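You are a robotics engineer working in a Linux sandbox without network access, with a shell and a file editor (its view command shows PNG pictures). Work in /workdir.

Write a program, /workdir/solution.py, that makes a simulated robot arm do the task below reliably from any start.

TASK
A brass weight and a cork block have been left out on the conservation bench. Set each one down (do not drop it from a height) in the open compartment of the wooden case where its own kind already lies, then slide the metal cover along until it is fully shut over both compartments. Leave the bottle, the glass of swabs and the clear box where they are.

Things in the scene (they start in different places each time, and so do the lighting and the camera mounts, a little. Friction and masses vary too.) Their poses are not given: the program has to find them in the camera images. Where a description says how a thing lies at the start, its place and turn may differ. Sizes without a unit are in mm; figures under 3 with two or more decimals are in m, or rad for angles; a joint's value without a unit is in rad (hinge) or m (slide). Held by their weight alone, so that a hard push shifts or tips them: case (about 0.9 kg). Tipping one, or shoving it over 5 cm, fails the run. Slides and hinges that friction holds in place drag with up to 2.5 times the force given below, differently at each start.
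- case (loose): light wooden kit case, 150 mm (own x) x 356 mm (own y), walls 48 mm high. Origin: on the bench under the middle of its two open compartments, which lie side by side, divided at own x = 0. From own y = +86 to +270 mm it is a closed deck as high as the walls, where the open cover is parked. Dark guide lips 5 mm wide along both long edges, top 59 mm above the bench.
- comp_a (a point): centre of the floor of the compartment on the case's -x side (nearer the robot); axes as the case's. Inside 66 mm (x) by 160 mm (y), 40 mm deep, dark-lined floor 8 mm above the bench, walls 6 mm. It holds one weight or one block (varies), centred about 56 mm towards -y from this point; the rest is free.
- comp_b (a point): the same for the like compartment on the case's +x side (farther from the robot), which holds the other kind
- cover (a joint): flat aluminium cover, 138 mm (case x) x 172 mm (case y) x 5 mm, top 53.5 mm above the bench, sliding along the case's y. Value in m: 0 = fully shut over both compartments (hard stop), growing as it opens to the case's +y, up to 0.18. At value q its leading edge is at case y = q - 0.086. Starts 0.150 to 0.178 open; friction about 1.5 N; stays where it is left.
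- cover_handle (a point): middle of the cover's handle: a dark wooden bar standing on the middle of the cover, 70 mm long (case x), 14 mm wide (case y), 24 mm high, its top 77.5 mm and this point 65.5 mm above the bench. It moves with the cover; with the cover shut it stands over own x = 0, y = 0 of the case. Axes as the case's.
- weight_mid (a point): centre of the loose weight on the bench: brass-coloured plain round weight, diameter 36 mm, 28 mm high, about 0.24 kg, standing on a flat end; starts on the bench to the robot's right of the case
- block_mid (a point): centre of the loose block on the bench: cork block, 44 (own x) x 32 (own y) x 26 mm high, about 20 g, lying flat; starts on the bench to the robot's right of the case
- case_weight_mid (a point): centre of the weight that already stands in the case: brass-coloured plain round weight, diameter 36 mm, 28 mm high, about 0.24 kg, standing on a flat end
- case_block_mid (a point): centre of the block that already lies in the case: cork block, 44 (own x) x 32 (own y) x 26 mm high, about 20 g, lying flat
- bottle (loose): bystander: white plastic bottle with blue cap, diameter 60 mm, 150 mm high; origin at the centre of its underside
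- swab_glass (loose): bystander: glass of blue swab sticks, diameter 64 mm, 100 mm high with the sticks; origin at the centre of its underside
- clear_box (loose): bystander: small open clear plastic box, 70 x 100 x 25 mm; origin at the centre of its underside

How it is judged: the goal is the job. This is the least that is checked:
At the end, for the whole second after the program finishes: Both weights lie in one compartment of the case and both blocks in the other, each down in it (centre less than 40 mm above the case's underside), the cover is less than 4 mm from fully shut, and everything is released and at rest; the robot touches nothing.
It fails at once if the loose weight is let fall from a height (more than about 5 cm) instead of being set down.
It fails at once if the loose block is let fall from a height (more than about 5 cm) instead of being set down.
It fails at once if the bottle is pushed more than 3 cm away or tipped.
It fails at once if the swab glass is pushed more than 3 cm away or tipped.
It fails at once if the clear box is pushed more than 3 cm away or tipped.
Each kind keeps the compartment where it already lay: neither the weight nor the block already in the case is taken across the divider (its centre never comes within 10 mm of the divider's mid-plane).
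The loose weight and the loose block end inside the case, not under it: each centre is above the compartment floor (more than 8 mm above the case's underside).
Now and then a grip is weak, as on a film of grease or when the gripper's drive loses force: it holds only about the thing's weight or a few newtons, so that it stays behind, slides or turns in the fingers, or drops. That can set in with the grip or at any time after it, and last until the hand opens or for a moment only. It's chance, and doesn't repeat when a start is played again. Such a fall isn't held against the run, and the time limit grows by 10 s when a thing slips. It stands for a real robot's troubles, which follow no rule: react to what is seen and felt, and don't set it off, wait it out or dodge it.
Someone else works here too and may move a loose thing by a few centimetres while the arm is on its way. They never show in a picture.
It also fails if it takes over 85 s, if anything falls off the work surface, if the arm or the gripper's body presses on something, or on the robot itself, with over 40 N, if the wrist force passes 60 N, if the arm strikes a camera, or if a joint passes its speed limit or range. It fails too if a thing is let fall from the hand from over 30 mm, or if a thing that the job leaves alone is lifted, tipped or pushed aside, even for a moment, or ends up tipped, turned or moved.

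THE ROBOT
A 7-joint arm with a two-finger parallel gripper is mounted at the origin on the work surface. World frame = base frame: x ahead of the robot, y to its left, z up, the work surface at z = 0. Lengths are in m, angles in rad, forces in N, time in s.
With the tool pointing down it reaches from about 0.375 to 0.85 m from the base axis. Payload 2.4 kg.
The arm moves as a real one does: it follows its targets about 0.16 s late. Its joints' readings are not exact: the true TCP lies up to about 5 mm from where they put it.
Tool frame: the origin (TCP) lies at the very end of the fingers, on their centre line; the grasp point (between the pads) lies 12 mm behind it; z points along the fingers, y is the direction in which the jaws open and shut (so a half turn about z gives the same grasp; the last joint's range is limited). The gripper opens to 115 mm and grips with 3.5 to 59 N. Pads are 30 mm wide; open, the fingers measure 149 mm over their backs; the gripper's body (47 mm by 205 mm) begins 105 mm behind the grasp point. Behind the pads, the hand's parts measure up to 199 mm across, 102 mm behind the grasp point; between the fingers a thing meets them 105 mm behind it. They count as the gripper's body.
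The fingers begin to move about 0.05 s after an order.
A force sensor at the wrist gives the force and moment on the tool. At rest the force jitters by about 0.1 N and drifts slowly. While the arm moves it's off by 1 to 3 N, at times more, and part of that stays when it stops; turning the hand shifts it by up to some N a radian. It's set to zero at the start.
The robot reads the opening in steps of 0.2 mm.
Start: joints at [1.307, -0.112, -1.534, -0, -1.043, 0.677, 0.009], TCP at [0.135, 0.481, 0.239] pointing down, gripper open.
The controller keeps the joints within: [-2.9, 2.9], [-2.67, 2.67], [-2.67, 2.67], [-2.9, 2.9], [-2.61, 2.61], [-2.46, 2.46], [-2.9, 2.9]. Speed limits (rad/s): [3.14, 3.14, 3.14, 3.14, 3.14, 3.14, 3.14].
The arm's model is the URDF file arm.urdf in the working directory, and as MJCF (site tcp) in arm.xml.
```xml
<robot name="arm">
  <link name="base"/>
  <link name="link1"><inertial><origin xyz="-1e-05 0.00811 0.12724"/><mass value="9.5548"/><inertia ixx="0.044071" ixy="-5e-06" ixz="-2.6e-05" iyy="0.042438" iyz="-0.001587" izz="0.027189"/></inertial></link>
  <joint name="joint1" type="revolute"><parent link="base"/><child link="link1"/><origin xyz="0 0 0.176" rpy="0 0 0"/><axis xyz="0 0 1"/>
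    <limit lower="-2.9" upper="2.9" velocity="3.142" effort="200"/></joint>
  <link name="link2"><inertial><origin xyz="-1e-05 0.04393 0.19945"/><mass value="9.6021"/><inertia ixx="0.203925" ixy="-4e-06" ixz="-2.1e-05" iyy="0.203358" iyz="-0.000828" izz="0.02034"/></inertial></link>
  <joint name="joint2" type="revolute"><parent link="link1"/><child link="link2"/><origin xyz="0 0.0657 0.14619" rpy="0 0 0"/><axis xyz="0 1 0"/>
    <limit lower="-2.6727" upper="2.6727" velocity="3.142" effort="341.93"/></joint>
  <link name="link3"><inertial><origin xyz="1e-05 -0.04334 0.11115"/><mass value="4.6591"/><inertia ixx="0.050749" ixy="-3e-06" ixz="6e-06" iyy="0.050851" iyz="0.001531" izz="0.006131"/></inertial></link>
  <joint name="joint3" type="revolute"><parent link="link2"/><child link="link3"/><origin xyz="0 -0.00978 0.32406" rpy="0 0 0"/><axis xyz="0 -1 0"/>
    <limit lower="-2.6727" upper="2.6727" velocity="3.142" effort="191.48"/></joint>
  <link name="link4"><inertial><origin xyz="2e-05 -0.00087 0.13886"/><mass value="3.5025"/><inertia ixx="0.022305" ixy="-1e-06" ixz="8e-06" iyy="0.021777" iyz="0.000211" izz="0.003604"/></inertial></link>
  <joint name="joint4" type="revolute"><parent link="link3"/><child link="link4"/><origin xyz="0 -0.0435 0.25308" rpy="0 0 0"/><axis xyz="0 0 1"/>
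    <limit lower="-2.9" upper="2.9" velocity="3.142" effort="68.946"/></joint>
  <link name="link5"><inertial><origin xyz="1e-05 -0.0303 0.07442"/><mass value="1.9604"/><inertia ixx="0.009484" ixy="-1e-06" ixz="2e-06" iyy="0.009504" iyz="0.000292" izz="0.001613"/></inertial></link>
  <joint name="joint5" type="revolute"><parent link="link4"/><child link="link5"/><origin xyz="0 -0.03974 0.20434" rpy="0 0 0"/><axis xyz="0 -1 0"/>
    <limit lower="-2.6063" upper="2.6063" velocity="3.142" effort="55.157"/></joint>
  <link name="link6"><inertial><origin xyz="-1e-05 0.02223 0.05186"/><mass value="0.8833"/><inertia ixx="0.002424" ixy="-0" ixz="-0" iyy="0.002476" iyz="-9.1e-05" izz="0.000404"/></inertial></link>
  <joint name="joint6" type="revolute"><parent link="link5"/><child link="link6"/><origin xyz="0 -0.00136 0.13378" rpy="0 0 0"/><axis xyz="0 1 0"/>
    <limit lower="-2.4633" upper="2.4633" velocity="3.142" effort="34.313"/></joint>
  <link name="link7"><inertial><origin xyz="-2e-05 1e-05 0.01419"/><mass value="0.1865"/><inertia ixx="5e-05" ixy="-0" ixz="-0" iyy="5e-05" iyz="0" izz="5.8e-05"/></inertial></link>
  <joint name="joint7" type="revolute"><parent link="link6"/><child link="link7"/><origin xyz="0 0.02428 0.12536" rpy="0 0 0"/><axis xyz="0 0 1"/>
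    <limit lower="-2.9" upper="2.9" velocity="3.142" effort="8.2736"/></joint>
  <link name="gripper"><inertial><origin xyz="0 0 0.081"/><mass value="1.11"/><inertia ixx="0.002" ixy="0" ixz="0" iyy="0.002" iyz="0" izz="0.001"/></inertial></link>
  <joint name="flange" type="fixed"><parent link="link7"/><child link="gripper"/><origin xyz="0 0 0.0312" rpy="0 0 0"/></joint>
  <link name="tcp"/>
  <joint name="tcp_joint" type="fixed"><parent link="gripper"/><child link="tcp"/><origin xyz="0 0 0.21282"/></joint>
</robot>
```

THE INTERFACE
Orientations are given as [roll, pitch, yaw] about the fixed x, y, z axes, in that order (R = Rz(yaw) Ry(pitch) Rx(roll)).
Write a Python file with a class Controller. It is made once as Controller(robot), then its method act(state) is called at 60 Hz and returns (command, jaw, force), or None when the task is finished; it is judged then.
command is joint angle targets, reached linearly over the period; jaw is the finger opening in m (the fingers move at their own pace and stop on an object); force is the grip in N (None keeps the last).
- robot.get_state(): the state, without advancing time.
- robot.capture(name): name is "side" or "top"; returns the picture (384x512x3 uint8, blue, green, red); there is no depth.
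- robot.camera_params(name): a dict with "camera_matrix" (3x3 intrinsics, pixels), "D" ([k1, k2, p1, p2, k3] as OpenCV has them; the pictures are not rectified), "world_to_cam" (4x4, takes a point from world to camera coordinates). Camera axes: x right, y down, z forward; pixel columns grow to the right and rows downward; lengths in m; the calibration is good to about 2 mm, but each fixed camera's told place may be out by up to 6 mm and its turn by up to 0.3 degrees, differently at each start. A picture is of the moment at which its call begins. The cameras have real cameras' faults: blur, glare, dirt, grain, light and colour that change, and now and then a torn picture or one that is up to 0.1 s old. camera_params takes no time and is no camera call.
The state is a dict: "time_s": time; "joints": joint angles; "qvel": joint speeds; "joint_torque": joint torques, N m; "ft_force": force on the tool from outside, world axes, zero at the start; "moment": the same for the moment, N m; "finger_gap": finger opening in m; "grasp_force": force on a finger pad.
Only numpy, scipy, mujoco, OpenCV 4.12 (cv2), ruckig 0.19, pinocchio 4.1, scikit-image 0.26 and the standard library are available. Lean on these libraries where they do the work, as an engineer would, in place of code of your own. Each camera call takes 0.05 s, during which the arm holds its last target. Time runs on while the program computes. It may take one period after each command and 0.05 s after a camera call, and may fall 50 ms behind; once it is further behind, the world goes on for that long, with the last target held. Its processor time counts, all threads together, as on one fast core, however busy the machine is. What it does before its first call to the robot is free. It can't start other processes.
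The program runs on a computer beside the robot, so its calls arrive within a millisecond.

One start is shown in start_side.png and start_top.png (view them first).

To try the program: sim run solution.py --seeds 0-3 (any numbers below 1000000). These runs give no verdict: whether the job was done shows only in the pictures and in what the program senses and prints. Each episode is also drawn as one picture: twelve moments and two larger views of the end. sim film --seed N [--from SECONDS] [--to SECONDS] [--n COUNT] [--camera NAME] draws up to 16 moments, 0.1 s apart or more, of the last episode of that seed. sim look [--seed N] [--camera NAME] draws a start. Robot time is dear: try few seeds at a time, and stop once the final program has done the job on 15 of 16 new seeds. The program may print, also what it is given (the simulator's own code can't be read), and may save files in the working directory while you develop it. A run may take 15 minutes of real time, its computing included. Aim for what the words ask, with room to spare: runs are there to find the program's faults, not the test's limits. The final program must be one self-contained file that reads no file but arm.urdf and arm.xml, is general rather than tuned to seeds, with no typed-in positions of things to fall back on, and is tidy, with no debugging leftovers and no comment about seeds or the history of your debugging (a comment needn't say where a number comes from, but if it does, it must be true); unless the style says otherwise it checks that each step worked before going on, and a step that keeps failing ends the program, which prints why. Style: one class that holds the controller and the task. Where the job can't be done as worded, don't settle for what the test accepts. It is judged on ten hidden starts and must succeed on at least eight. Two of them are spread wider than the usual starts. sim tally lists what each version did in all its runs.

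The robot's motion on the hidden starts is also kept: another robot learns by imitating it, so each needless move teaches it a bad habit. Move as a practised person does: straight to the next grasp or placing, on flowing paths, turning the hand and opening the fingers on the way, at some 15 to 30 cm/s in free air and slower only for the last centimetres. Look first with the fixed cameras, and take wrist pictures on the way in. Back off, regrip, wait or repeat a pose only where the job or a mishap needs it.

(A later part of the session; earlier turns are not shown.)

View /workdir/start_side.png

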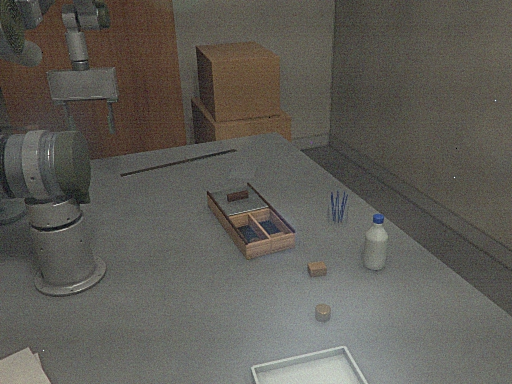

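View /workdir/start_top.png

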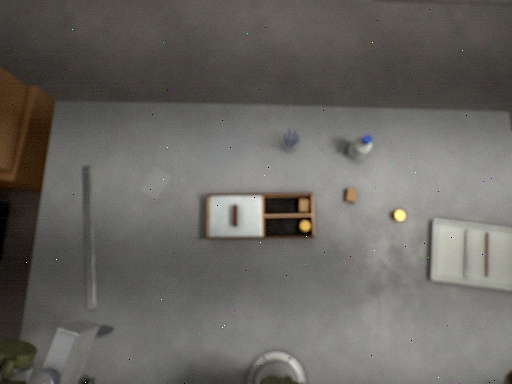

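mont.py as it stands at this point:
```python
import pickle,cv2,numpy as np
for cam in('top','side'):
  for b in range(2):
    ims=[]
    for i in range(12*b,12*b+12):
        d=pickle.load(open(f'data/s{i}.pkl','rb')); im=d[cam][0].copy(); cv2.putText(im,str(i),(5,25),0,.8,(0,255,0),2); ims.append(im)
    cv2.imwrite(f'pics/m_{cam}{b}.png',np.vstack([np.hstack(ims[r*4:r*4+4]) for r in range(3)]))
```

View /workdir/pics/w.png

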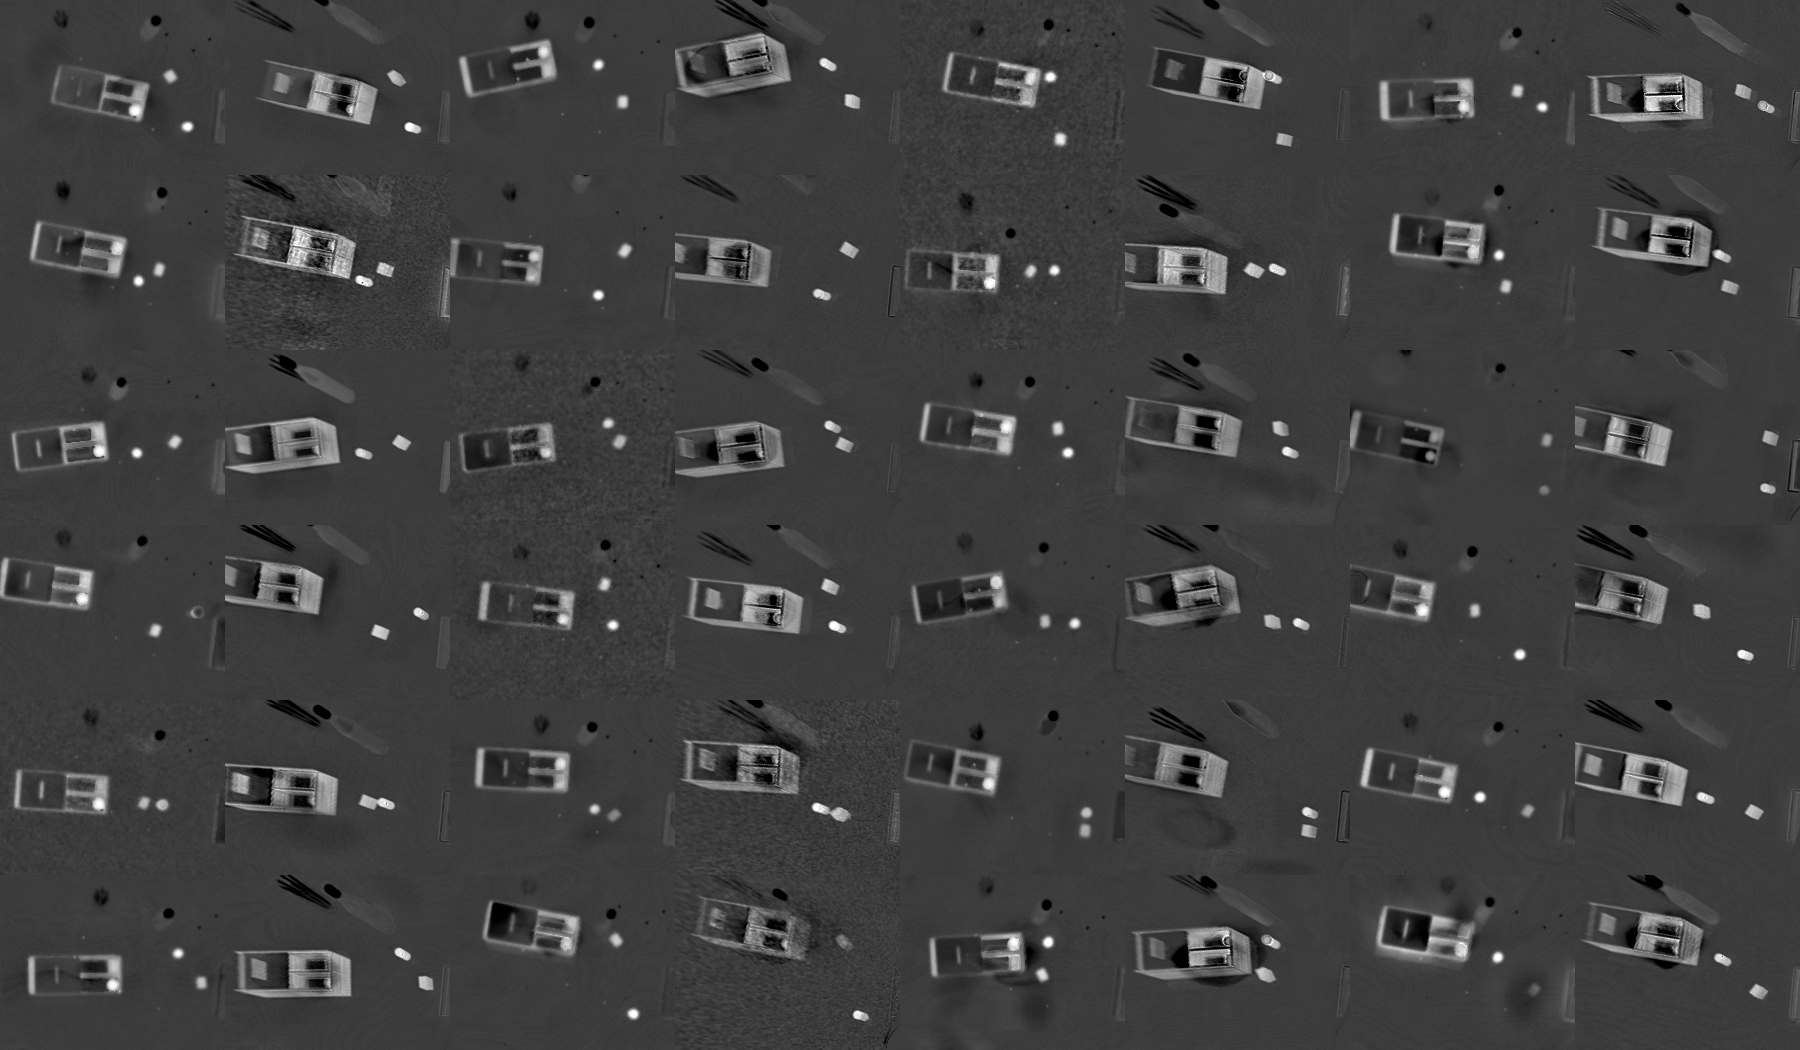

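```bash
cd /workdir; cat > vis.py <<'E'
import time
from types import SimpleNamespace
import cv2, numpy as np
from scipy.optimize import least_squares
from scipy.spatial.transform import Rotation
cv2.setNumThreads(1)
WEIGHT=(0.036,0.036,0.028); BLOCK=(0.044,0.032,0.026)
SIZE={'weight':WEIGHT,'block':BLOCK}
CELL=0.004
MAP_X=np.arange(0.16,0.98,CELL); MAP_Y=np.arange(-0.60,0.56,CELL)
BLUR={'top':1.4,'side':0.6}
class V:
    def setup(self,params):
        self.cams={n:SimpleNamespace(name=n,K=np.array(p['camera_matrix']),D=np.array(p['D']),T=np.array(p['world_to_cam']),maps={}) for n,p in params.items()}
    @staticmethod
    def project(cam,P):
        k1,k2,p1,p2,k3=cam.D
        c=P@cam.T[:3,:3].T+cam.T[:3,3];x=c[...,0]/c[...,2];y=c[...,1]/c[...,2];r=x*x+y*y
        f=1+r*(k1+r*(k2+r*k3))
        return np.stack([cam.K[0,0]*(x*f+2*p1*x*y+p2*(r+2*x*x))+cam.K[0,2],cam.K[1,1]*(y*f+p1*(r+2*y*y)+2*p2*x*y)+cam.K[1,2]],-1)
    @staticmethod
    def eye(cam): return -cam.T[:3,:3].T@cam.T[:3,3]
    @staticmethod
    def to_world(pose,P):
        c,s=np.cos(pose[2]),np.sin(pose[2])
        return np.asarray(P,float)@np.array([[c,s,0],[-s,c,0],[0,0,1]])+[pose[0],pose[1],0]
    def flatten(self,cam,img,z):
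        if z not in cam.maps:
            X,Y=np.meshgrid(MAP_X,MAP_Y,indexing='ij')
            cam.maps[z]=self.project(cam,np.dstack([X,Y,np.full_like(X,z)])).astype(np.float32)
        return cv2.remap(img,cam.maps[z],None,cv2.INTER_LINEAR)
    def view(self,name,frames):
        cam=self.cams[name]
        img=frames[0] if len(frames)==1 else np.maximum(np.minimum(frames[0],frames[1]),np.minimum(np.maximum(frames[0],frames[1]),frames[2]))
        if name=='top': img=cv2.medianBlur(img,3)
        bench=np.median(self.flatten(cam,img,0.014)[30:160:4,50:240:4].reshape(-1,3),0)
        M=np.array([[1/3,1/3,1/3],[-1,0,1],[-.5,1,-.5]])/np.maximum(bench,8)
        return SimpleNamespace(cam=cam,img=cv2.transform(img.astype(np.float32),M),seen=np.ones(img.shape[:2],np.float32),raw=img)
    # models
    @staticmethod
    def prism(outline,z0,z1,top,sides,inward=False):
        faces=[]
        for a,b,l in zip(outline,np.roll(outline,-1,0),sides):
            if inward: a,b=b,a
            faces.append((np.array([[*a,z0],[*b,z0],[*b,z1],[*a,z1]]),l))
        lid=(np.c_[outline,np.full(len(outline),z0 if inward else z1)],top)
        return [lid]+faces if inward else faces+[lid]
    def box(self,x0,x1,y0,y1,z0,z1,name,inward=False):
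        return self.prism(np.array([[x0,y0],[x1,y0],[x1,y1],[x0,y1]]),z0,z1,name+' top',[name+s for s in(' -y',' +x',' +y',' -x')],inward)
    def drum(self,x,y,r,z0,z1,name):
        a=np.arange(16)*np.pi/8
        return self.prism(np.c_[x+r*np.cos(a),y+r*np.sin(a)],z0,z1,name+' top',[name+' side']*16)
    def case_faces(self,pose,cam):
        q=pose[3]; f=[]
        f+=self.box(-.075,.075,-.086,.27,0,.048,'case')[-1:]
        for x in (.036,-.036):
            f+=self.box(x-.033,x+.033,-.08,.08,.008,.048,'well',True)
            f+=self.drum(x,-.056,.018,.008,.035,f'old{x}')
        f+=self.box(-.075,.075,-.086,.27,0,.048,'case')[:-1]
        for x0,x1,y0,y1 in((-.075,-.069,-.086,.08),(-.003,.003,-.086,.08),(.069,.075,-.086,.08),(-.075,.075,-.086,-.08)):
            f+=self.box(x0,x1,y0,y1,0,.048,'rim')[-1:]
        f+=self.box(.07,.075,-.086,.27,.048,.059,'lip')
        f+=self.box(-.069,.069,q-.086,q+.086,.0485,.0535,'cover')
        f+=self.box(-.075,-.07,-.086,.27,.048,.059,'lip')
        f+=self.box(-.035,.035,q-.007,q+.007,.0535,.0775,'handle')
        return f
    def item_faces(self,kind,z=0):
        a,b,h=SIZE[kind]
        return self.drum(0,0,a/2,z,z+h,kind) if kind=='weight' else self.box(-a/2,a/2,-b/2,b/2,z,z+h,kind)
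    def pack(self,faces):
        return SimpleNamespace(pts=np.vstack([f for f,_ in faces]),start=np.cumsum([0]+[len(f) for f,_ in faces]),labels=[l for _,l in faces])
    def polys(self,cam,m,pose):
        P=self.to_world(pose,m.pts)
        if len(pose)>3: P+=np.outer(m.slides*pose[3],[-np.sin(pose[2]),np.cos(pose[2]),0])
        uv=self.project(cam,P); s=m.start[:-1]
        a=uv[s+1]-uv[s]; b=uv[s+2]-uv[s+1]
        front=a[:,0]*b[:,1]-a[:,1]*b[:,0]<0
        return [(uv[m.start[i]:m.start[i+1]],m.labels[i]) for i in np.flatnonzero(front)]
    def models(self):
        self.model={k:self.pack(self.item_faces(k)) for k in SIZE}
        m=self.pack(self.case_faces([0,0,0,0],None)); m.slides=np.repeat([l.startswith(('cover','handle')) for l in m.labels],np.diff(m.start))
        self.model['case']=m
    def paint(self,polys,ids,roi,k):
        u0,v0,w,h=roi
        lab=np.zeros((h*k,w*k),np.uint8)
        for uv,l in polys:
            cv2.fillConvexPoly(lab,np.rint(((uv-[u0-.5,v0-.5])*k-.5)*16).astype(np.int32),ids.get(l,0),cv2.LINE_8,4)
        return lab
    def linearise(self,v,m,pose,steps,extra,soft,gain,others):
        cam=v.cam; polys=self.polys(cam,m,pose)
        uv=np.vstack([p for p,_ in polys]); pad=4+2*soft
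        u0,v0=np.maximum(np.floor(uv.min(0)-pad),0).astype(int);u1,v1=np.minimum(np.ceil(uv.max(0)+pad),v.img.shape[1::-1]).astype(int)
        roi=(u0,v0,u1-u0,v1-v0); w,h=roi[2:]
        k=3 if w*h>2500 else 6
        behind,front=others(cam)
        ids={l:i+1 for i,l in enumerate(dict.fromkeys(l for _,l in behind+polys+front))}
        lab=self.paint(behind+polys+front,ids,roi,k)
        sig=np.hypot(BLUR[cam.name],soft)
        def shrink(a): return cv2.GaussianBlur(cv2.resize(a,(w,h),interpolation=cv2.INTER_AREA),(0,0),sig)
        cell=(np.arange(h*k)//k*w)[:,None]+np.arange(w*k)//k
        n=len(ids)+1
        A=np.bincount((cell*n+lab).ravel(),minlength=w*h*n).astype(np.float32).reshape(h,w,n)/k**2
        A=cv2.GaussianBlur(A,(0,0),sig).reshape(-1,n)
        Y=v.img[v0:v1,u0:u1]
        if soft: Y=cv2.GaussianBlur(Y,(0,0),soft)
        Y=Y.reshape(-1,3)*np.float32(gain)
        own=[ids[l] for l in {l for _,l in polys}]
        cover=A[:,own].sum(1)
        near=cv2.dilate((cover>.3).astype(np.uint8).reshape(h,w),np.ones((int(7+2*soft),)*2,np.uint8)).ravel()
        W0=v.seen[v0:v1,u0:u1].ravel()*near
        if (W0*cover).sum()<.25*cover.sum(): return None
        sel=np.flatnonzero(W0); A=A[sel];Y=Y[sel]
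        W=np.ones(len(sel),np.float32)
        for _ in range(2):
            AW=A.T*W; G=np.linalg.inv(AW@A+.05*np.eye(n,dtype=np.float32)); mean=Y.mean(0); C=G@(AW@(Y-mean))+mean
            R=Y-A@C; e=(R*R).sum(1); s=np.median(e)+1e-5
            Wp=W; W=1/(1+e/(9*s))
        lut=np.zeros((256,1,3),np.float32); lut[:n,0]=C
        def render(p): return shrink(cv2.LUT(cv2.merge([self.paint(behind+self.polys(cam,m,p)+front,ids,roi,k)]*3),lut)).reshape(-1,3)[sel]
        J=[]
        for i,st in enumerate(steps):
            d=np.zeros(len(pose)); d[i]=st
            j=(render(pose+d)-render(pose-d))/(2*st)
            J.append((j-A@(G@(AW@j))))
        J=np.array(J); JW=(J*W[:,None]).reshape(len(steps),-1)
        var=(W*e).sum()/W.sum()
        return SimpleNamespace(H=JW@J.reshape(len(steps),-1).T/var,g=JW@R.ravel()/var,var=var,r2=1-e.sum()/((Y-Y.mean(0))**2).sum(),col={l:C[i]/gain for l,i in ids.items()},bench=C[0]/gain,area={l:A[:,i].sum() for l,i in ids.items()})
    def fit(self,views,name,pose,softs,others=lambda c:([],[])):
        pose=np.array(pose,float)
        steps={'case':[.002,.002,.012,.002],'block':[.0015,.0015,.1],'weight':[.0015,.0015]}[name]; n=len(steps)
        gain=np.array([.7 if name=='case' else .35,1,1],np.float32)
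        for soft in softs:
            L=[l for v in views if (l:=self.linearise(v,self.model[name],pose,steps,0,soft,gain,others))]
            H=sum(l.H for l in L)+np.diag(.1/np.square(steps))
            d=np.linalg.solve(H,sum(l.g for l in L))
            pose[:n]+=np.clip(d,-4*np.array(steps),4*np.array(steps))
        return pose,L
    def templates(self):
        self.tpl={}
        t=np.zeros((121,121,2),np.float32)
        x,y=np.meshgrid((np.arange(121)-60)*CELL,(np.arange(121)-60)*CELL+.092,indexing='ij'); ax=abs(x)
        for m,val in(((ax<.077)&(y>-.088)&(y<.27),(-.2,.6)),((ax<.069)&(ax>.004)&(abs(y)<.08),(-.8,.1)),((abs(ax-.036)<.02)&(abs(y+.056)<.018),(0,.8)),((ax<.069)&(abs(y-.165)<.086),(.3,0)),((ax<.035)&(abs(y-.165)<.009),(-.3,.2))): t[m]=val
        t=cv2.GaussianBlur(t,(0,0),1.5)
        for a in range(-42,43,6):
            r=cv2.warpAffine(t,cv2.getRotationMatrix2D((60,60),a,1),(121,121))[12:-12,4:-4]
            self.tpl[np.radians(a)]=cv2.resize(r[:-1,:-1],None,fx=.5,fy=.5,interpolation=cv2.INTER_AREA)
    def spot_case(self,v):
        f=self.flatten(v.cam,(v.img[...,:2]-np.float32([1,0]))*v.seen[...,None],.048)
        f=cv2.resize(np.clip(f[:204,:290],-1,.6),None,fx=.5,fy=.5,interpolation=cv2.INTER_AREA)
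        best=None
        for a,t in self.tpl.items():
            r=cv2.matchTemplate(f,t,cv2.TM_CCOEFF_NORMED); _,s,_,(j,i)=cv2.minMaxLoc(r)
            if best is None or s>best[0]: best=s,MAP_X[2*i+48],MAP_Y[2*j+56],a
        s,x,y,a=best
        return s,np.array([x+.092*np.sin(a),y-.092*np.cos(a),a,.165])
    def warm_map(self,views,case):
        tot=0;cnt=0
        for v in views:
            seen=v.seen.copy()
            uv=np.vstack([p for p,_ in self.polys(v.cam,self.model['case'],case)])
            hull=cv2.convexHull(np.rint(uv).astype(np.int32)); cv2.fillConvexPoly(seen,hull,0); cv2.polylines(seen,[hull],True,0,5)
            f=self.flatten(v.cam,v.img,.014); s=self.flatten(v.cam,seen,.014)
            w=np.clip(f[...,1]/(.5+.5*f[...,0]),-.2,.5)*s
            inner=cv2.GaussianBlur(s,(0,0),2.5)
            tot=tot+cv2.GaussianBlur(w,(0,0),2.5)-inner*cv2.blur(w,(25,25))/(cv2.blur(s,(25,25))+1e-3); cnt=cnt+inner
        return tot/np.maximum(cnt,.7)
    def peaks(self,m,n=4):
        m=m.copy();out=[]
        m[np.hypot(MAP_X[:,None],MAP_Y)>.9]=0;m[np.hypot(MAP_X[:,None],MAP_Y)<.3]=0; m[MAP_X>.85]=0
        for _ in range(n):
            _,s,_,(j,i)=cv2.minMaxLoc(m); out.append((s,MAP_X[i],MAP_Y[j])); cv2.circle(m,(j,i),9,0,-1)
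        return out
E
cat > t1.py <<'E'
from vis import *
import pickle,sys
np.set_printoptions(precision=1,suppress=True,linewidth=200)
tiles=[]
for i in range(24):
    d=pickle.load(open(f'data/s{i}.pkl','rb')); c=V(); c.setup(d['cam']); c.models(); c.templates()
    t0=time.process_time()
    vs=[c.view(n,d[n][:3]) for n in('top','side')]
    t1=time.process_time()
    s,p=c.spot_case(vs[0]); t2=time.process_time()
    pt,Lt=c.fit(vs[:1],'case',p,[2,1,0,0]); t3=time.process_time()
    ps,Ls=c.fit(vs[1:],'case',pt,[2,2,1,1,0,0]); t4=time.process_time()
    sc=np.array([1e3,1e3,57.3,1e3])
    pk=c.peaks(c.warm_map(vs,pt)); t5=time.process_time()
    print(i,'%.2f'%s,(pt-p)*sc,pt*sc,(ps-pt)*sc,'r2 %.2f %.2f'%(Lt[0].r2,Ls[0].r2),np.diff([t0,t1,t2,t3,t4,t5])*1e3,[round(k[0],2) for k in pk])
    for s,x,y in pk[:2]:
        o=''
        for kind in SIZE:
            for v in vs:
                p,L=c.fit([v],kind,[x,y,0],[1.5,1,0,0,0,0]); l=L[0]; col=l.col[kind+' top']-l.bench*[0,1,1]
                o+=f' | {kind[0]} {v.cam.name} {(p-[x,y,0])*sc[:3]} r2 {l.r2:.2f} hue {np.degrees(np.arctan2(col[2],col[1])):.0f}'
        print('    ',o)
    print('     old',[round(np.degrees(np.arctan2(*(Lt[0].col[f'old{x} top'][[2,1]])))) for x in(-.036,.036)])
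    row=[]
    for v,p in zip(vs,(pt,ps)):
        P=c.polys(v.cam,c.model['case'],p); m=np.vstack([a for a,_ in P]); m=((m.min(0)+m.max(0))/2).astype(int)-[64,48]
        im=cv2.resize(v.raw[m[1]:m[1]+96,m[0]:m[0]+128],None,fx=4,fy=4,interpolation=cv2.INTER_CUBIC)
        for a,l in P:
            if l in('cover top','handle top','case -y','case top'): cv2.polylines(im,[np.rint((a-m+.5)*4-.5).astype(np.int32)],True,(0,255,0),1)
        row.append(im)
    tiles.append(np.hstack(row))
cv2.imwrite('pics/f.png',np.vstack([np.hstack([tiles[a],tiles[b]]) for a,b in((0,2),(4,11),(21,23),(9,17))]))
E
OMP_NUM_THREADS=1 OPENBLAS_NUM_THREADS=1 python3 t1.py
```

View /workdir/pics/f.png

```text
0 0.85 [-1.9 -4.5 -0.1  6.3] [ 507.  -134.5  -12.1  171.3] [-6.8 -4.3  0.  -4. ] r2 0.94 0.83 [10.  25.8 39.7 53.8  4.2] [0.36, 0.35, 0.07, 0.04]
      | w top [3.2 1.1 0. ] r2 0.99 hue 5 | w side [-2.7 -4.3  0. ] r2 0.95 hue 7 | b top [  0.3   1.  -14.8] r2 0.86 hue 5 | b side [-2.8 -2.3 -0.7] r2 0.64 hue 7
      | w top [-0.  -0.1  0. ] r2 0.87 hue -5 | w side [-7.1 -7.9  0. ] r2 0.71 hue -3 | b top [ 0.1 -0.2 33.8] r2 0.97 hue -5 | b side [-7.  -6.7 34.5] r2 0.91 hue -3
     old [6, -4]
1 0.86 [ 0.2  6.5 -0.5 -7.7] [643.3  28.5  11.5 157.3] [  3.3 -20.7  -0.9   2.9] r2 0.95 0.77 [13.3 25.6 37.7 58.   4.4] [0.34, 0.34, 0.09, 0.06]
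      | w top [-7.4  8.3  0. ] r2 0.99 hue 5 | w side [ -4.7 -12.3   0. ] r2 0.91 hue 6 | b top [-9.8  8.  -1.7] r2 0.89 hue 4 | b side [-9.4 -9.4  1.3] r2 0.69 hue 6
      | w top [-2.4  7.2  0. ] r2 0.87 hue -0 | w side [ -1.2 -13.5   0. ] r2 0.56 hue 0 | b top [-2.8  6.7 -1.3] r2 0.99 hue -1 | b side [  0.3 -13.1  -3.8] r2 0.94 hue 0
     old [0, 6]
2 0.85 [ 4.2 -4.2  1.9  1. ] [ 561.1 -102.2  -10.1  166. ] [-1.8  6.7  0.  -0.4] r2 0.92 0.88 [ 9.7 23.5 37.5 54.4  4.2] [0.33, 0.33, 0.04, 0.03]
      | w top [0.5 0.3 0. ] r2 0.96 hue 7 | w side [-0.5  7.2  0. ] r2 0.78 hue 29 | b top [-1.8 -0.4 10.9] r2 0.88 hue 7 | b side [-2.9  9.3 12.3] r2 0.57 hue 26
      | w top [ 1.3 -4.6  0. ] r2 0.85 hue -1 | w side [-1.7 -3.5  0. ] r2 0.63 hue -2 | b top [ 1.3 -4.6 -8.2] r2 0.96 hue -2 | b side [ -1.4  -1.4 -11.2] r2 0.90 hue -2
     old [-3, 7]
3 0.82 [  1.2   7.9   1.7 -14.5] [505.2 -44.1   1.7 150.5] [-0.1 -6.9  0.1 -4.4] r2 0.93 0.81 [ 3.6 24.6 33.9 57.6  4.1] [0.35, 0.33, 0.06, 0.05]
      | w top [ 1.9 -1.2  0. ] r2 0.87 hue -3 | w side [-1.8 -6.1  0. ] r2 0.55 hue -1 | b top [  0.8  -0.9 -10. ] r2 0.96 hue -3 | b side [ -1.2  -5.  -15. ] r2 0.85 hue -1
      | w top [0.9 2.  0. ] r2 0.97 hue 7 | w side [0.5 1.3 0. ] r2 0.87 hue 32 | b top [-2.2  1.1 -3.5] r2 0.85 hue 6 | b side [-2.6  3.5  0.7] r2 0.60 hue 30
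     old [7, -3]
4 0.84 [ 1.  -2.5  1.2  0.8] [581.9 -52.5 -10.8 165.8] [ 0.2 -0.6  0.4 -6.7] r2 0.93 0.78 [ 5.  23.8 37.9 49.9  4. ] [0.37, 0.36, 0.08, 0.06]
      | w top [-1.6 -0.3  0. ] r2 0.83 hue -2 | w side [-3.  -6.3  0. ] r2 0.61 hue -1 | b top [ -1.7   0.7 -16. ] r2 0.97 hue -3 | b side [ -0.9  -4.9 -16.2] r2 0.91 hue -1
      | w top [0.4 3.6 0. ] r2 0.97 hue 6 | w side [ 1.3 -1.1  0. ] r2 0.83 hue 6 | b top [-1.1  3.3 -0.5] r2 0.88 hue 6 | b side [-2.7  0.4  8.8] r2 0.64 hue 6
     old [-2, 8]
5 0.84 [  0.9   9.5   1.  -16.3] [543.3  78.   -5.  148.7] [ 0.3  6.1 -0.3 -0.2] r2 0.93 0.81 [ 3.5 23.3 36.8 50.3  4. ] [0.34, 0.33, 0.08, 0.03]
      | w top [0.8 0.9 0. ] r2 0.99 hue 8 | w side [2.1 2.4 0. ] r2 0.92 hue 16 | b top [ -2.2   1.1 -15.1] r2 0.86 hue 7 | b side [-1.6  4.1 10.5] r2 0.67 hue 15
      | w top [-1.1 -3.7  0. ] r2 0.89 hue 2 | w side [-0.2 -2.1  0. ] r2 0.66 hue 3 | b top [ -2.   -1.7 -33.2] r2 0.97 hue 0 | b side [  1.8  -0.4 -31.2] r2 0.94 hue 3
     old [-1, 8]
6 0.77 [ 3.  -3.7 -1.8 11.6] [507.   48.3  -1.8 176.6] [ 5.5  6.  -1.6 -3.4] r2 0.92 0.83 [ 3.6 24.1 35.5 50.8  4.3] [0.35, 0.34, 0.1, 0.06]
      | w top [-0.8 -0.1  0. ] r2 0.98 hue 7 | w side [2.9 5.3 0. ] r2 0.89 hue 7 | b top [-2.9  0.  -7.4] r2 0.88 hue 7 | b side [-2.2  6.5 11.6] r2 0.68 hue 8
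      | w top [0.3 0.3 0. ] r2 0.88 hue 0 | w side [3.4 6.6 0. ] r2 0.64 hue -0 | b top [ -0.4   2.4 -32.7] r2 0.95 hue 0 | b side [  4.8   7.5 -24.8] r2 0.86 hue -0
     old [7, 0]
7 0.80 [ 1.1  5.  -0.7 -7.7] [631.5 -86.5  -6.7 157.3] [-3.3  5.3 -0.2 -2.1] r2 0.94 0.78 [ 5.5 24.2 36.7 53.7  4.2] [0.33, 0.32, 0.07, 0.05]
      | w top [3.9 2.1 0. ] r2 0.97 hue 10 | w side [1.1 5.9 0. ] r2 0.90 hue 10 | b top [1.8 1.2 8.7] r2 0.89 hue 9 | b side [-3.2  7.7 12.4] r2 0.65 hue 10
      | w top [ 0.3 -2.6  0. ] r2 0.83 hue 1 | w side [-2.6 -2.5  0. ] r2 0.67 hue 1 | b top [ -0.2  -2.6 -13. ] r2 0.96 hue 0 | b side [ -3.7   0.7 -16.7] r2 0.92 hue 1
     old [10, 1]
8 0.83 [ 2.8 -3.4  1.1  9.5] [524.4  17.1   7.1 174.5] [-2.3 -9.1 -0.1 -2.5] r2 0.94 0.88 [ 3.4 22.7 36.2 55.   4.4] [0.37, 0.37, 0.07, 0.06]
      | w top [0.4 2.1 0. ] r2 0.97 hue 7 | w side [-1.9 -8.1  0. ] r2 0.89 hue 6 | b top [-1.9  2.  -0.3] r2 0.88 hue 6 | b side [-4.1 -5.7  4.8] r2 0.68 hue 6
      | w top [1.8 0.4 0. ] r2 0.86 hue -0 | w side [-2.9 -6.1  0. ] r2 0.64 hue -1 | b top [  1.1   2.4 -35.3] r2 0.97 hue -0 | b side [ -0.4  -5.7 -30.6] r2 0.92 hue -1
     old [8, 1]
9 0.84 [ 5.2 -5.3  1.3  3.5] [518.8  31.2   7.3 168.5] [-13.   -0.9  -0.2   0.4] r2 0.92 0.77 [ 8.6 24.5 39.  56.7  4.1] [0.32, 0.32, 0.04, 0.03]
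      | w top [ 6.6 -2.9  0. ] r2 0.83 hue 3 | w side [-5.  -5.4  0. ] r2 0.65 hue -0 | b top [  7.1  -2.1 -28.3] r2 0.95 hue 2 | b side [ -5.6  -2.3 -24.7] r2 0.93 hue -1
      | w top [ 2.6 -2.6  0. ] r2 0.96 hue 11 | w side [-10.9  -4.7   0. ] r2 0.92 hue 7 | b top [ 0.4 -3.2 -7.1] r2 0.87 hue 10 | b side [-7.9 -3.4 -0.1] r2 0.59 hue 7
     old [10, 5]
10 0.85 [ 2.3 -0.2  3.1 -3.1] [567.1 -10.2  -8.9 161.9] [ 0.2 12.3  0.1 -2. ] r2 0.94 0.75 [ 3.8 24.2 41.3 56.   4.9] [0.34, 0.31, 0.08, 0.04]
      | w top [-1.6 -1.4  0. ] r2 0.99 hue 7 | w side [-1.4  5.5  0. ] r2 0.95 hue 6 | b top [-4.4 -1.5 -5.8] r2 0.88 hue 6 | b side [-4.1  5.6 10.2] r2 0.70 hue 6
      | w top [-1.2 -6.8  0. ] r2 0.85 hue 2 | w side [-0.8 -0.4  0. ] r2 0.62 hue 2 | b top [-1.3 -6.7  6.3] r2 0.98 hue 2 | b side [-0.5  1.3  6.9] r2 0.94 hue 1
     old [2, 8]
11 0.62 [  0.5   7.3   0.  -10.7] [525.4  77.3 -12.  154.3] [ 8.5 10.1  0.2 -1.6] r2 0.85 0.82 [ 4.2 24.4 40.3 47.7  4.2] [0.27, 0.27, 0.05, 0.05]
      | w top [-2.5  1.5  0. ] r2 0.93 hue 14 | w side [2.8 2.9 0. ] r2 0.91 hue 5 | b top [0.5 1.2 7.9] r2 0.83 hue 15 | b side [-0.   3.8 11.9] r2 0.66 hue 6
      | w top [-4.  -0.2  0. ] r2 0.81 hue -7 | w side [2.4 1.2 0. ] r2 0.57 hue -3 | b top [ -3.8  -0.3 -14.7] r2 0.94 hue -8 | b side [  5.    2.5 -13.9] r2 0.92 hue -4
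     old [1, -5]
12 0.84 [ 0.7  6.  -1.9 -6.1] [647.1  74.5  -7.9 158.9] [-9.1  3.2  0.3  4.3] r2 0.95 0.80 [ 5.3 25.1 38.7 50.3  4.4] [0.36, 0.27, 0.1, 0.05]
      | w top [ 3.7 -0.4  0. ] r2 0.86 hue -5 | w side [-1.7 -3.   0. ] r2 0.65 hue -6 | b top [  3.4  -0.1 -21.3] r2 0.96 hue -6 | b side [ -2.8  -0.6 -20.8] r2 0.95 hue -7
      | w top [ -0.9 -11.    0. ] r2 0.59 hue 66 | w side [ -5.9 -12.2   0. ] r2 0.86 hue 3 | b top [ -1.5 -10.4  -4.5] r2 0.56 hue 52 | b side [-9.  -9.2 -0.6] r2 0.60 hue 3
     old [4, -6]
13 0.86 [ -1.6   7.6   0.2 -12. ] [564.8 -43.9  -5.8 153. ] [-8.2 -1.4 -0.1 -3.7] r2 0.91 0.88 [ 4.4 25.2 37.4 56.2  4.4] [0.34, 0.34, 0.04, 0.04]
      | w top [ 4.  -2.9  0. ] r2 0.90 hue -3 | w side [-5.5 -7.9  0. ] r2 0.65 hue -1 | b top [  2.3  -1.2 -21.1] r2 0.96 hue -3 | b side [ -6.   -4.9 -20.9] r2 0.93 hue -1
      | w top [ 4.5 -1.4  0. ] r2 0.97 hue 6 | w side [-3.4 -3.1  0. ] r2 0.97 hue 7 | b top [ 1.4 -1.8 -0.5] r2 0.87 hue 6 | b side [-3.9 -0.7 -2.3] r2 0.68 hue 7
     old [6, -5]
14 0.78 [ 5.2 -1.7  3.4  4.2] [622.8  18.8   9.4 169.2] [-2.6 -9.2 -0.1 -0.1] r2 0.91 0.73 [ 4.  24.2 38.8 58.2  4.4] [0.37, 0.35, 0.06, 0.04]
      | w top [0.1 3.6 0. ] r2 0.97 hue 7 | w side [-3.5 -6.6  0. ] r2 0.93 hue 8 | b top [-2.5  3.5 -9.4] r2 0.89 hue 7 | b side [-6.2 -4.  -0.4] r2 0.67 hue 8
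      | w top [-0.   1.4  0. ] r2 0.81 hue -1 | w side [ -1.1 -11.3   0. ] r2 0.62 hue -0 | b top [0.5 0.9 4.3] r2 0.96 hue -1 | b side [-2.1 -9.8  5.9] r2 0.92 hue -1
     old [-2, 12]
15 0.83 [ 0.8  0.5  0.6 -1.3] [605.6 110.5 -11.4 163.7] [-2.7 -8.5 -0.   3.4] r2 0.96 0.74 [ 5.1 23.7 42.4 48.3  4.6] [0.36, 0.35, 0.07, 0.05]
      | w top [-0.1  2.6  0. ] r2 0.98 hue 5 | w side [-3.3 -3.2  0. ] r2 0.92 hue 5 | b top [-0.6  1.9 -1.4] r2 0.86 hue 5 | b side [-4.1 -0.8 -1.6] r2 0.62 hue 5
      | w top [-1.   0.8  0. ] r2 0.83 hue -5 | w side [-2.5 -8.8  0. ] r2 0.63 hue -5 | b top [-1.5  1.5  1.7] r2 0.97 hue -5 | b side [-3.9 -7.1  2.1] r2 0.94 hue -5
     old [5, -5]
16 0.87 [ 5.6 -0.3  2.4  0.6] [524.   12.2  -3.6 165.6] [2.4 4.3 0.  2. ] r2 0.92 0.84 [ 6.2 22.9 36.5 52.5  4.3] [0.34, 0.33, 0.09, 0.05]
      | w top [-1.2  2.   0. ] r2 0.92 hue 26 | w side [2.6 7.7 0. ] r2 0.75 hue 5 | b top [-3.5  2.8 -1.3] r2 0.88 hue 22 | b side [-2.9  7.9 18.8] r2 0.54 hue 6
      | w top [-1.7 -0.1  0. ] r2 0.85 hue -6 | w side [ 1.7 -3.   0. ] r2 0.37 hue -8 | b top [ -2.7   1.5 -22.4] r2 0.96 hue -7 | b side [  1.8   1.6 -22.2] r2 0.54 hue -7
     old [6, -7]
17 0.85 [ 5.1  6.9  3.1 -9. ] [611.4 -28.6  -2.9 156. ] [ 3.  -6.5 -0.5 -3.6] r2 0.93 0.80 [ 3.9 25.4 39.6 58.8  4.5] [0.34, 0.26, 0.06, 0.04]
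      | w top [-3.4  3.7  0. ] r2 0.98 hue 4 | w side [-2.  -6.1  0. ] r2 0.82 hue 6 | b top [ -5.9   3.8 -14.3] r2 0.87 hue 3 | b side [-5.3 -3.7  7.7] r2 0.59 hue 6
      | w top [-2.8  3.7  0. ] r2 0.87 hue -6 | w side [-1.7 -3.   0. ] r2 0.60 hue -1 | b top [ -3.9   5.9 -35. ] r2 0.90 hue -6 | b side [  0.3  -2.  -13.4] r2 0.70 hue -1
     old [-3, 6]
18 0.82 [ 3.8 -5.8  1.9 10.2] [608.7  48.3 -10.1 175.2] [ 0.9 11.6 -0.4 -6.9] r2 0.96 0.81 [ 4.4 24.6 40.2 49.4  4.9] [0.34, 0.32, 0.05, 0.05]
      | w top [-1.6 -0.1  0. ] r2 0.95 hue 18 | w side [-2.5  2.4  0. ] r2 0.93 hue 7 | b top [ -3.1   0.4 -14. ] r2 0.89 hue 16 | b side [-3.4  3.6  0.2] r2 0.67 hue 7
      | w top [-0.5 -2.6  0. ] r2 0.79 hue 3 | w side [-1.7 -3.   0. ] r2 0.59 hue -3 | b top [-1.1 -3.  -7.3] r2 0.94 hue 2 | b side [-3.2 -0.5 -7.4] r2 0.95 hue -4
     old [9, -5]
19 0.85 [ 4.6  1.1  1.3 -8.6] [577.4  23.1 -10.7 156.4] [-3.  -1.5 -0.2  5.8] r2 0.95 0.86 [ 3.7 23.4 38.8 48.3  4. ] [0.37, 0.35, 0.05, 0.05]
      | w top [0.5 0.5 0. ] r2 0.98 hue 8 | w side [-3.  -3.6  0. ] r2 0.91 hue 6 | b top [-2.1  0.6  0.5] r2 0.89 hue 8 | b side [-5.3 -0.6  4.1] r2 0.67 hue 6
      | w top [1.6 2.7 0. ] r2 0.84 hue -2 | w side [-3.1 -6.1  0. ] r2 0.62 hue -1 | b top [  1.6   3.  -34.1] r2 0.97 hue -2 | b side [ -1.7  -4.4 -29.7] r2 0.92 hue -1
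     old [6, -1]
20 0.77 [ 3.   3.7  0.4 -4.1] [499.  -40.3   0.4 160.9] [-1.2 -3.6  0.1 -4.2] r2 0.91 0.86 [ 5.6 26.5 34.3 57.   4.4] [0.35, 0.35, 0.04, 0.03]
      | w top [-1.3  2.2  0. ] r2 0.96 hue 5 | w side [-3.1 -0.6  0. ] r2 0.89 hue 7 | b top [-2.9  1.4  1. ] r2 0.87 hue 5 | b side [-6.3  1.5  3.3] r2 0.67 hue 7
      | w top [-0.6  1.9  0. ] r2 0.87 hue -2 | w side [-2.  -1.3  0. ] r2 0.55 hue -0 | b top [-1.3  0.8  3.5] r2 0.97 hue -2 | b side [-2.6 -0.   4.2] r2 0.95 hue -0
     old [6, -2]
21 0.81 [ 6.4 -4.4  1.6  6. ] [667.3 -62.4 -10.4 171. ] [-12.2 -14.2  -0.1  -6.9] r2 0.92 0.65 [ 5.6 23.2 38.8 53.4  4.3] [0.35, 0.27, 0.04, 0.03]
      | w top [3.1 5.6 0. ] r2 0.98 hue 6 | w side [-5.7 -8.9  0. ] r2 0.91 hue 6 | b top [5.4 5.2 5. ] r2 0.88 hue 6 | b side [-5.4 -7.1 -2.5] r2 0.60 hue 6
      | w top [-0.2  5.2  0. ] r2 0.77 hue -3 | w side [ -9.6 -12.4   0. ] r2 0.55 hue -5 | b top [ 0.9  4.9 33.5] r2 0.90 hue -3 | b side [ -9.6 -12.1  33.6] r2 0.75 hue -5
     old [7, -2]
22 0.81 [ 7.4  5.3  3.4 -3.3] [583.4 -46.7   3.4 161.7] [ 1.5  5.6  0.1 -0.3] r2 0.93 0.80 [ 3.5 23.  34.2 55.4  3.9] [0.33, 0.33, 0.09, 0.07]
      | w top [-0.2  1.1  0. ] r2 0.98 hue 8 | w side [0.8 6.1 0. ] r2 0.87 hue 32 | b top [-1.8  0.6  3.2] r2 0.90 hue 8 | b side [-2.3  8.6  2.8] r2 0.66 hue 29
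      | w top [-1.9  1.4  0. ] r2 0.84 hue -0 | w side [-0.8  3.3  0. ] r2 0.67 hue 1 | b top [-1.8  0.3 26.4] r2 0.97 hue -1 | b side [-1.3  5.  28.7] r2 0.89 hue 0
     old [0, 8]
23 0.77 [0.4 1.1 1.9 1.4] [645.3 -40.8 -10.1 166.4] [-9.7 -1.6  0.6 -2.3] r2 0.93 0.78 [ 3.5 22.7 38.  50.3  4. ] [0.34, 0.23, 0.09, 0.09]
      | w top [ 3.9 -1.7  0. ] r2 0.98 hue 7 | w side [-6.  -5.3  0. ] r2 0.88 hue 7 | b top [ 1.2 -1.8 -3.5] r2 0.90 hue 7 | b side [-8.6 -2.1  1. ] r2 0.65 hue 7
      | w top [ 4.8 -5.9  0. ] r2 0.88 hue -4 | w side [-5.6 -5.3  0. ] r2 0.61 hue 1 | b top [  3.   -3.8 -39.5] r2 0.91 hue -4 | b side [ -4.4  -3.5 -27.9] r2 0.84 hue 1
     old [7, -2]
```

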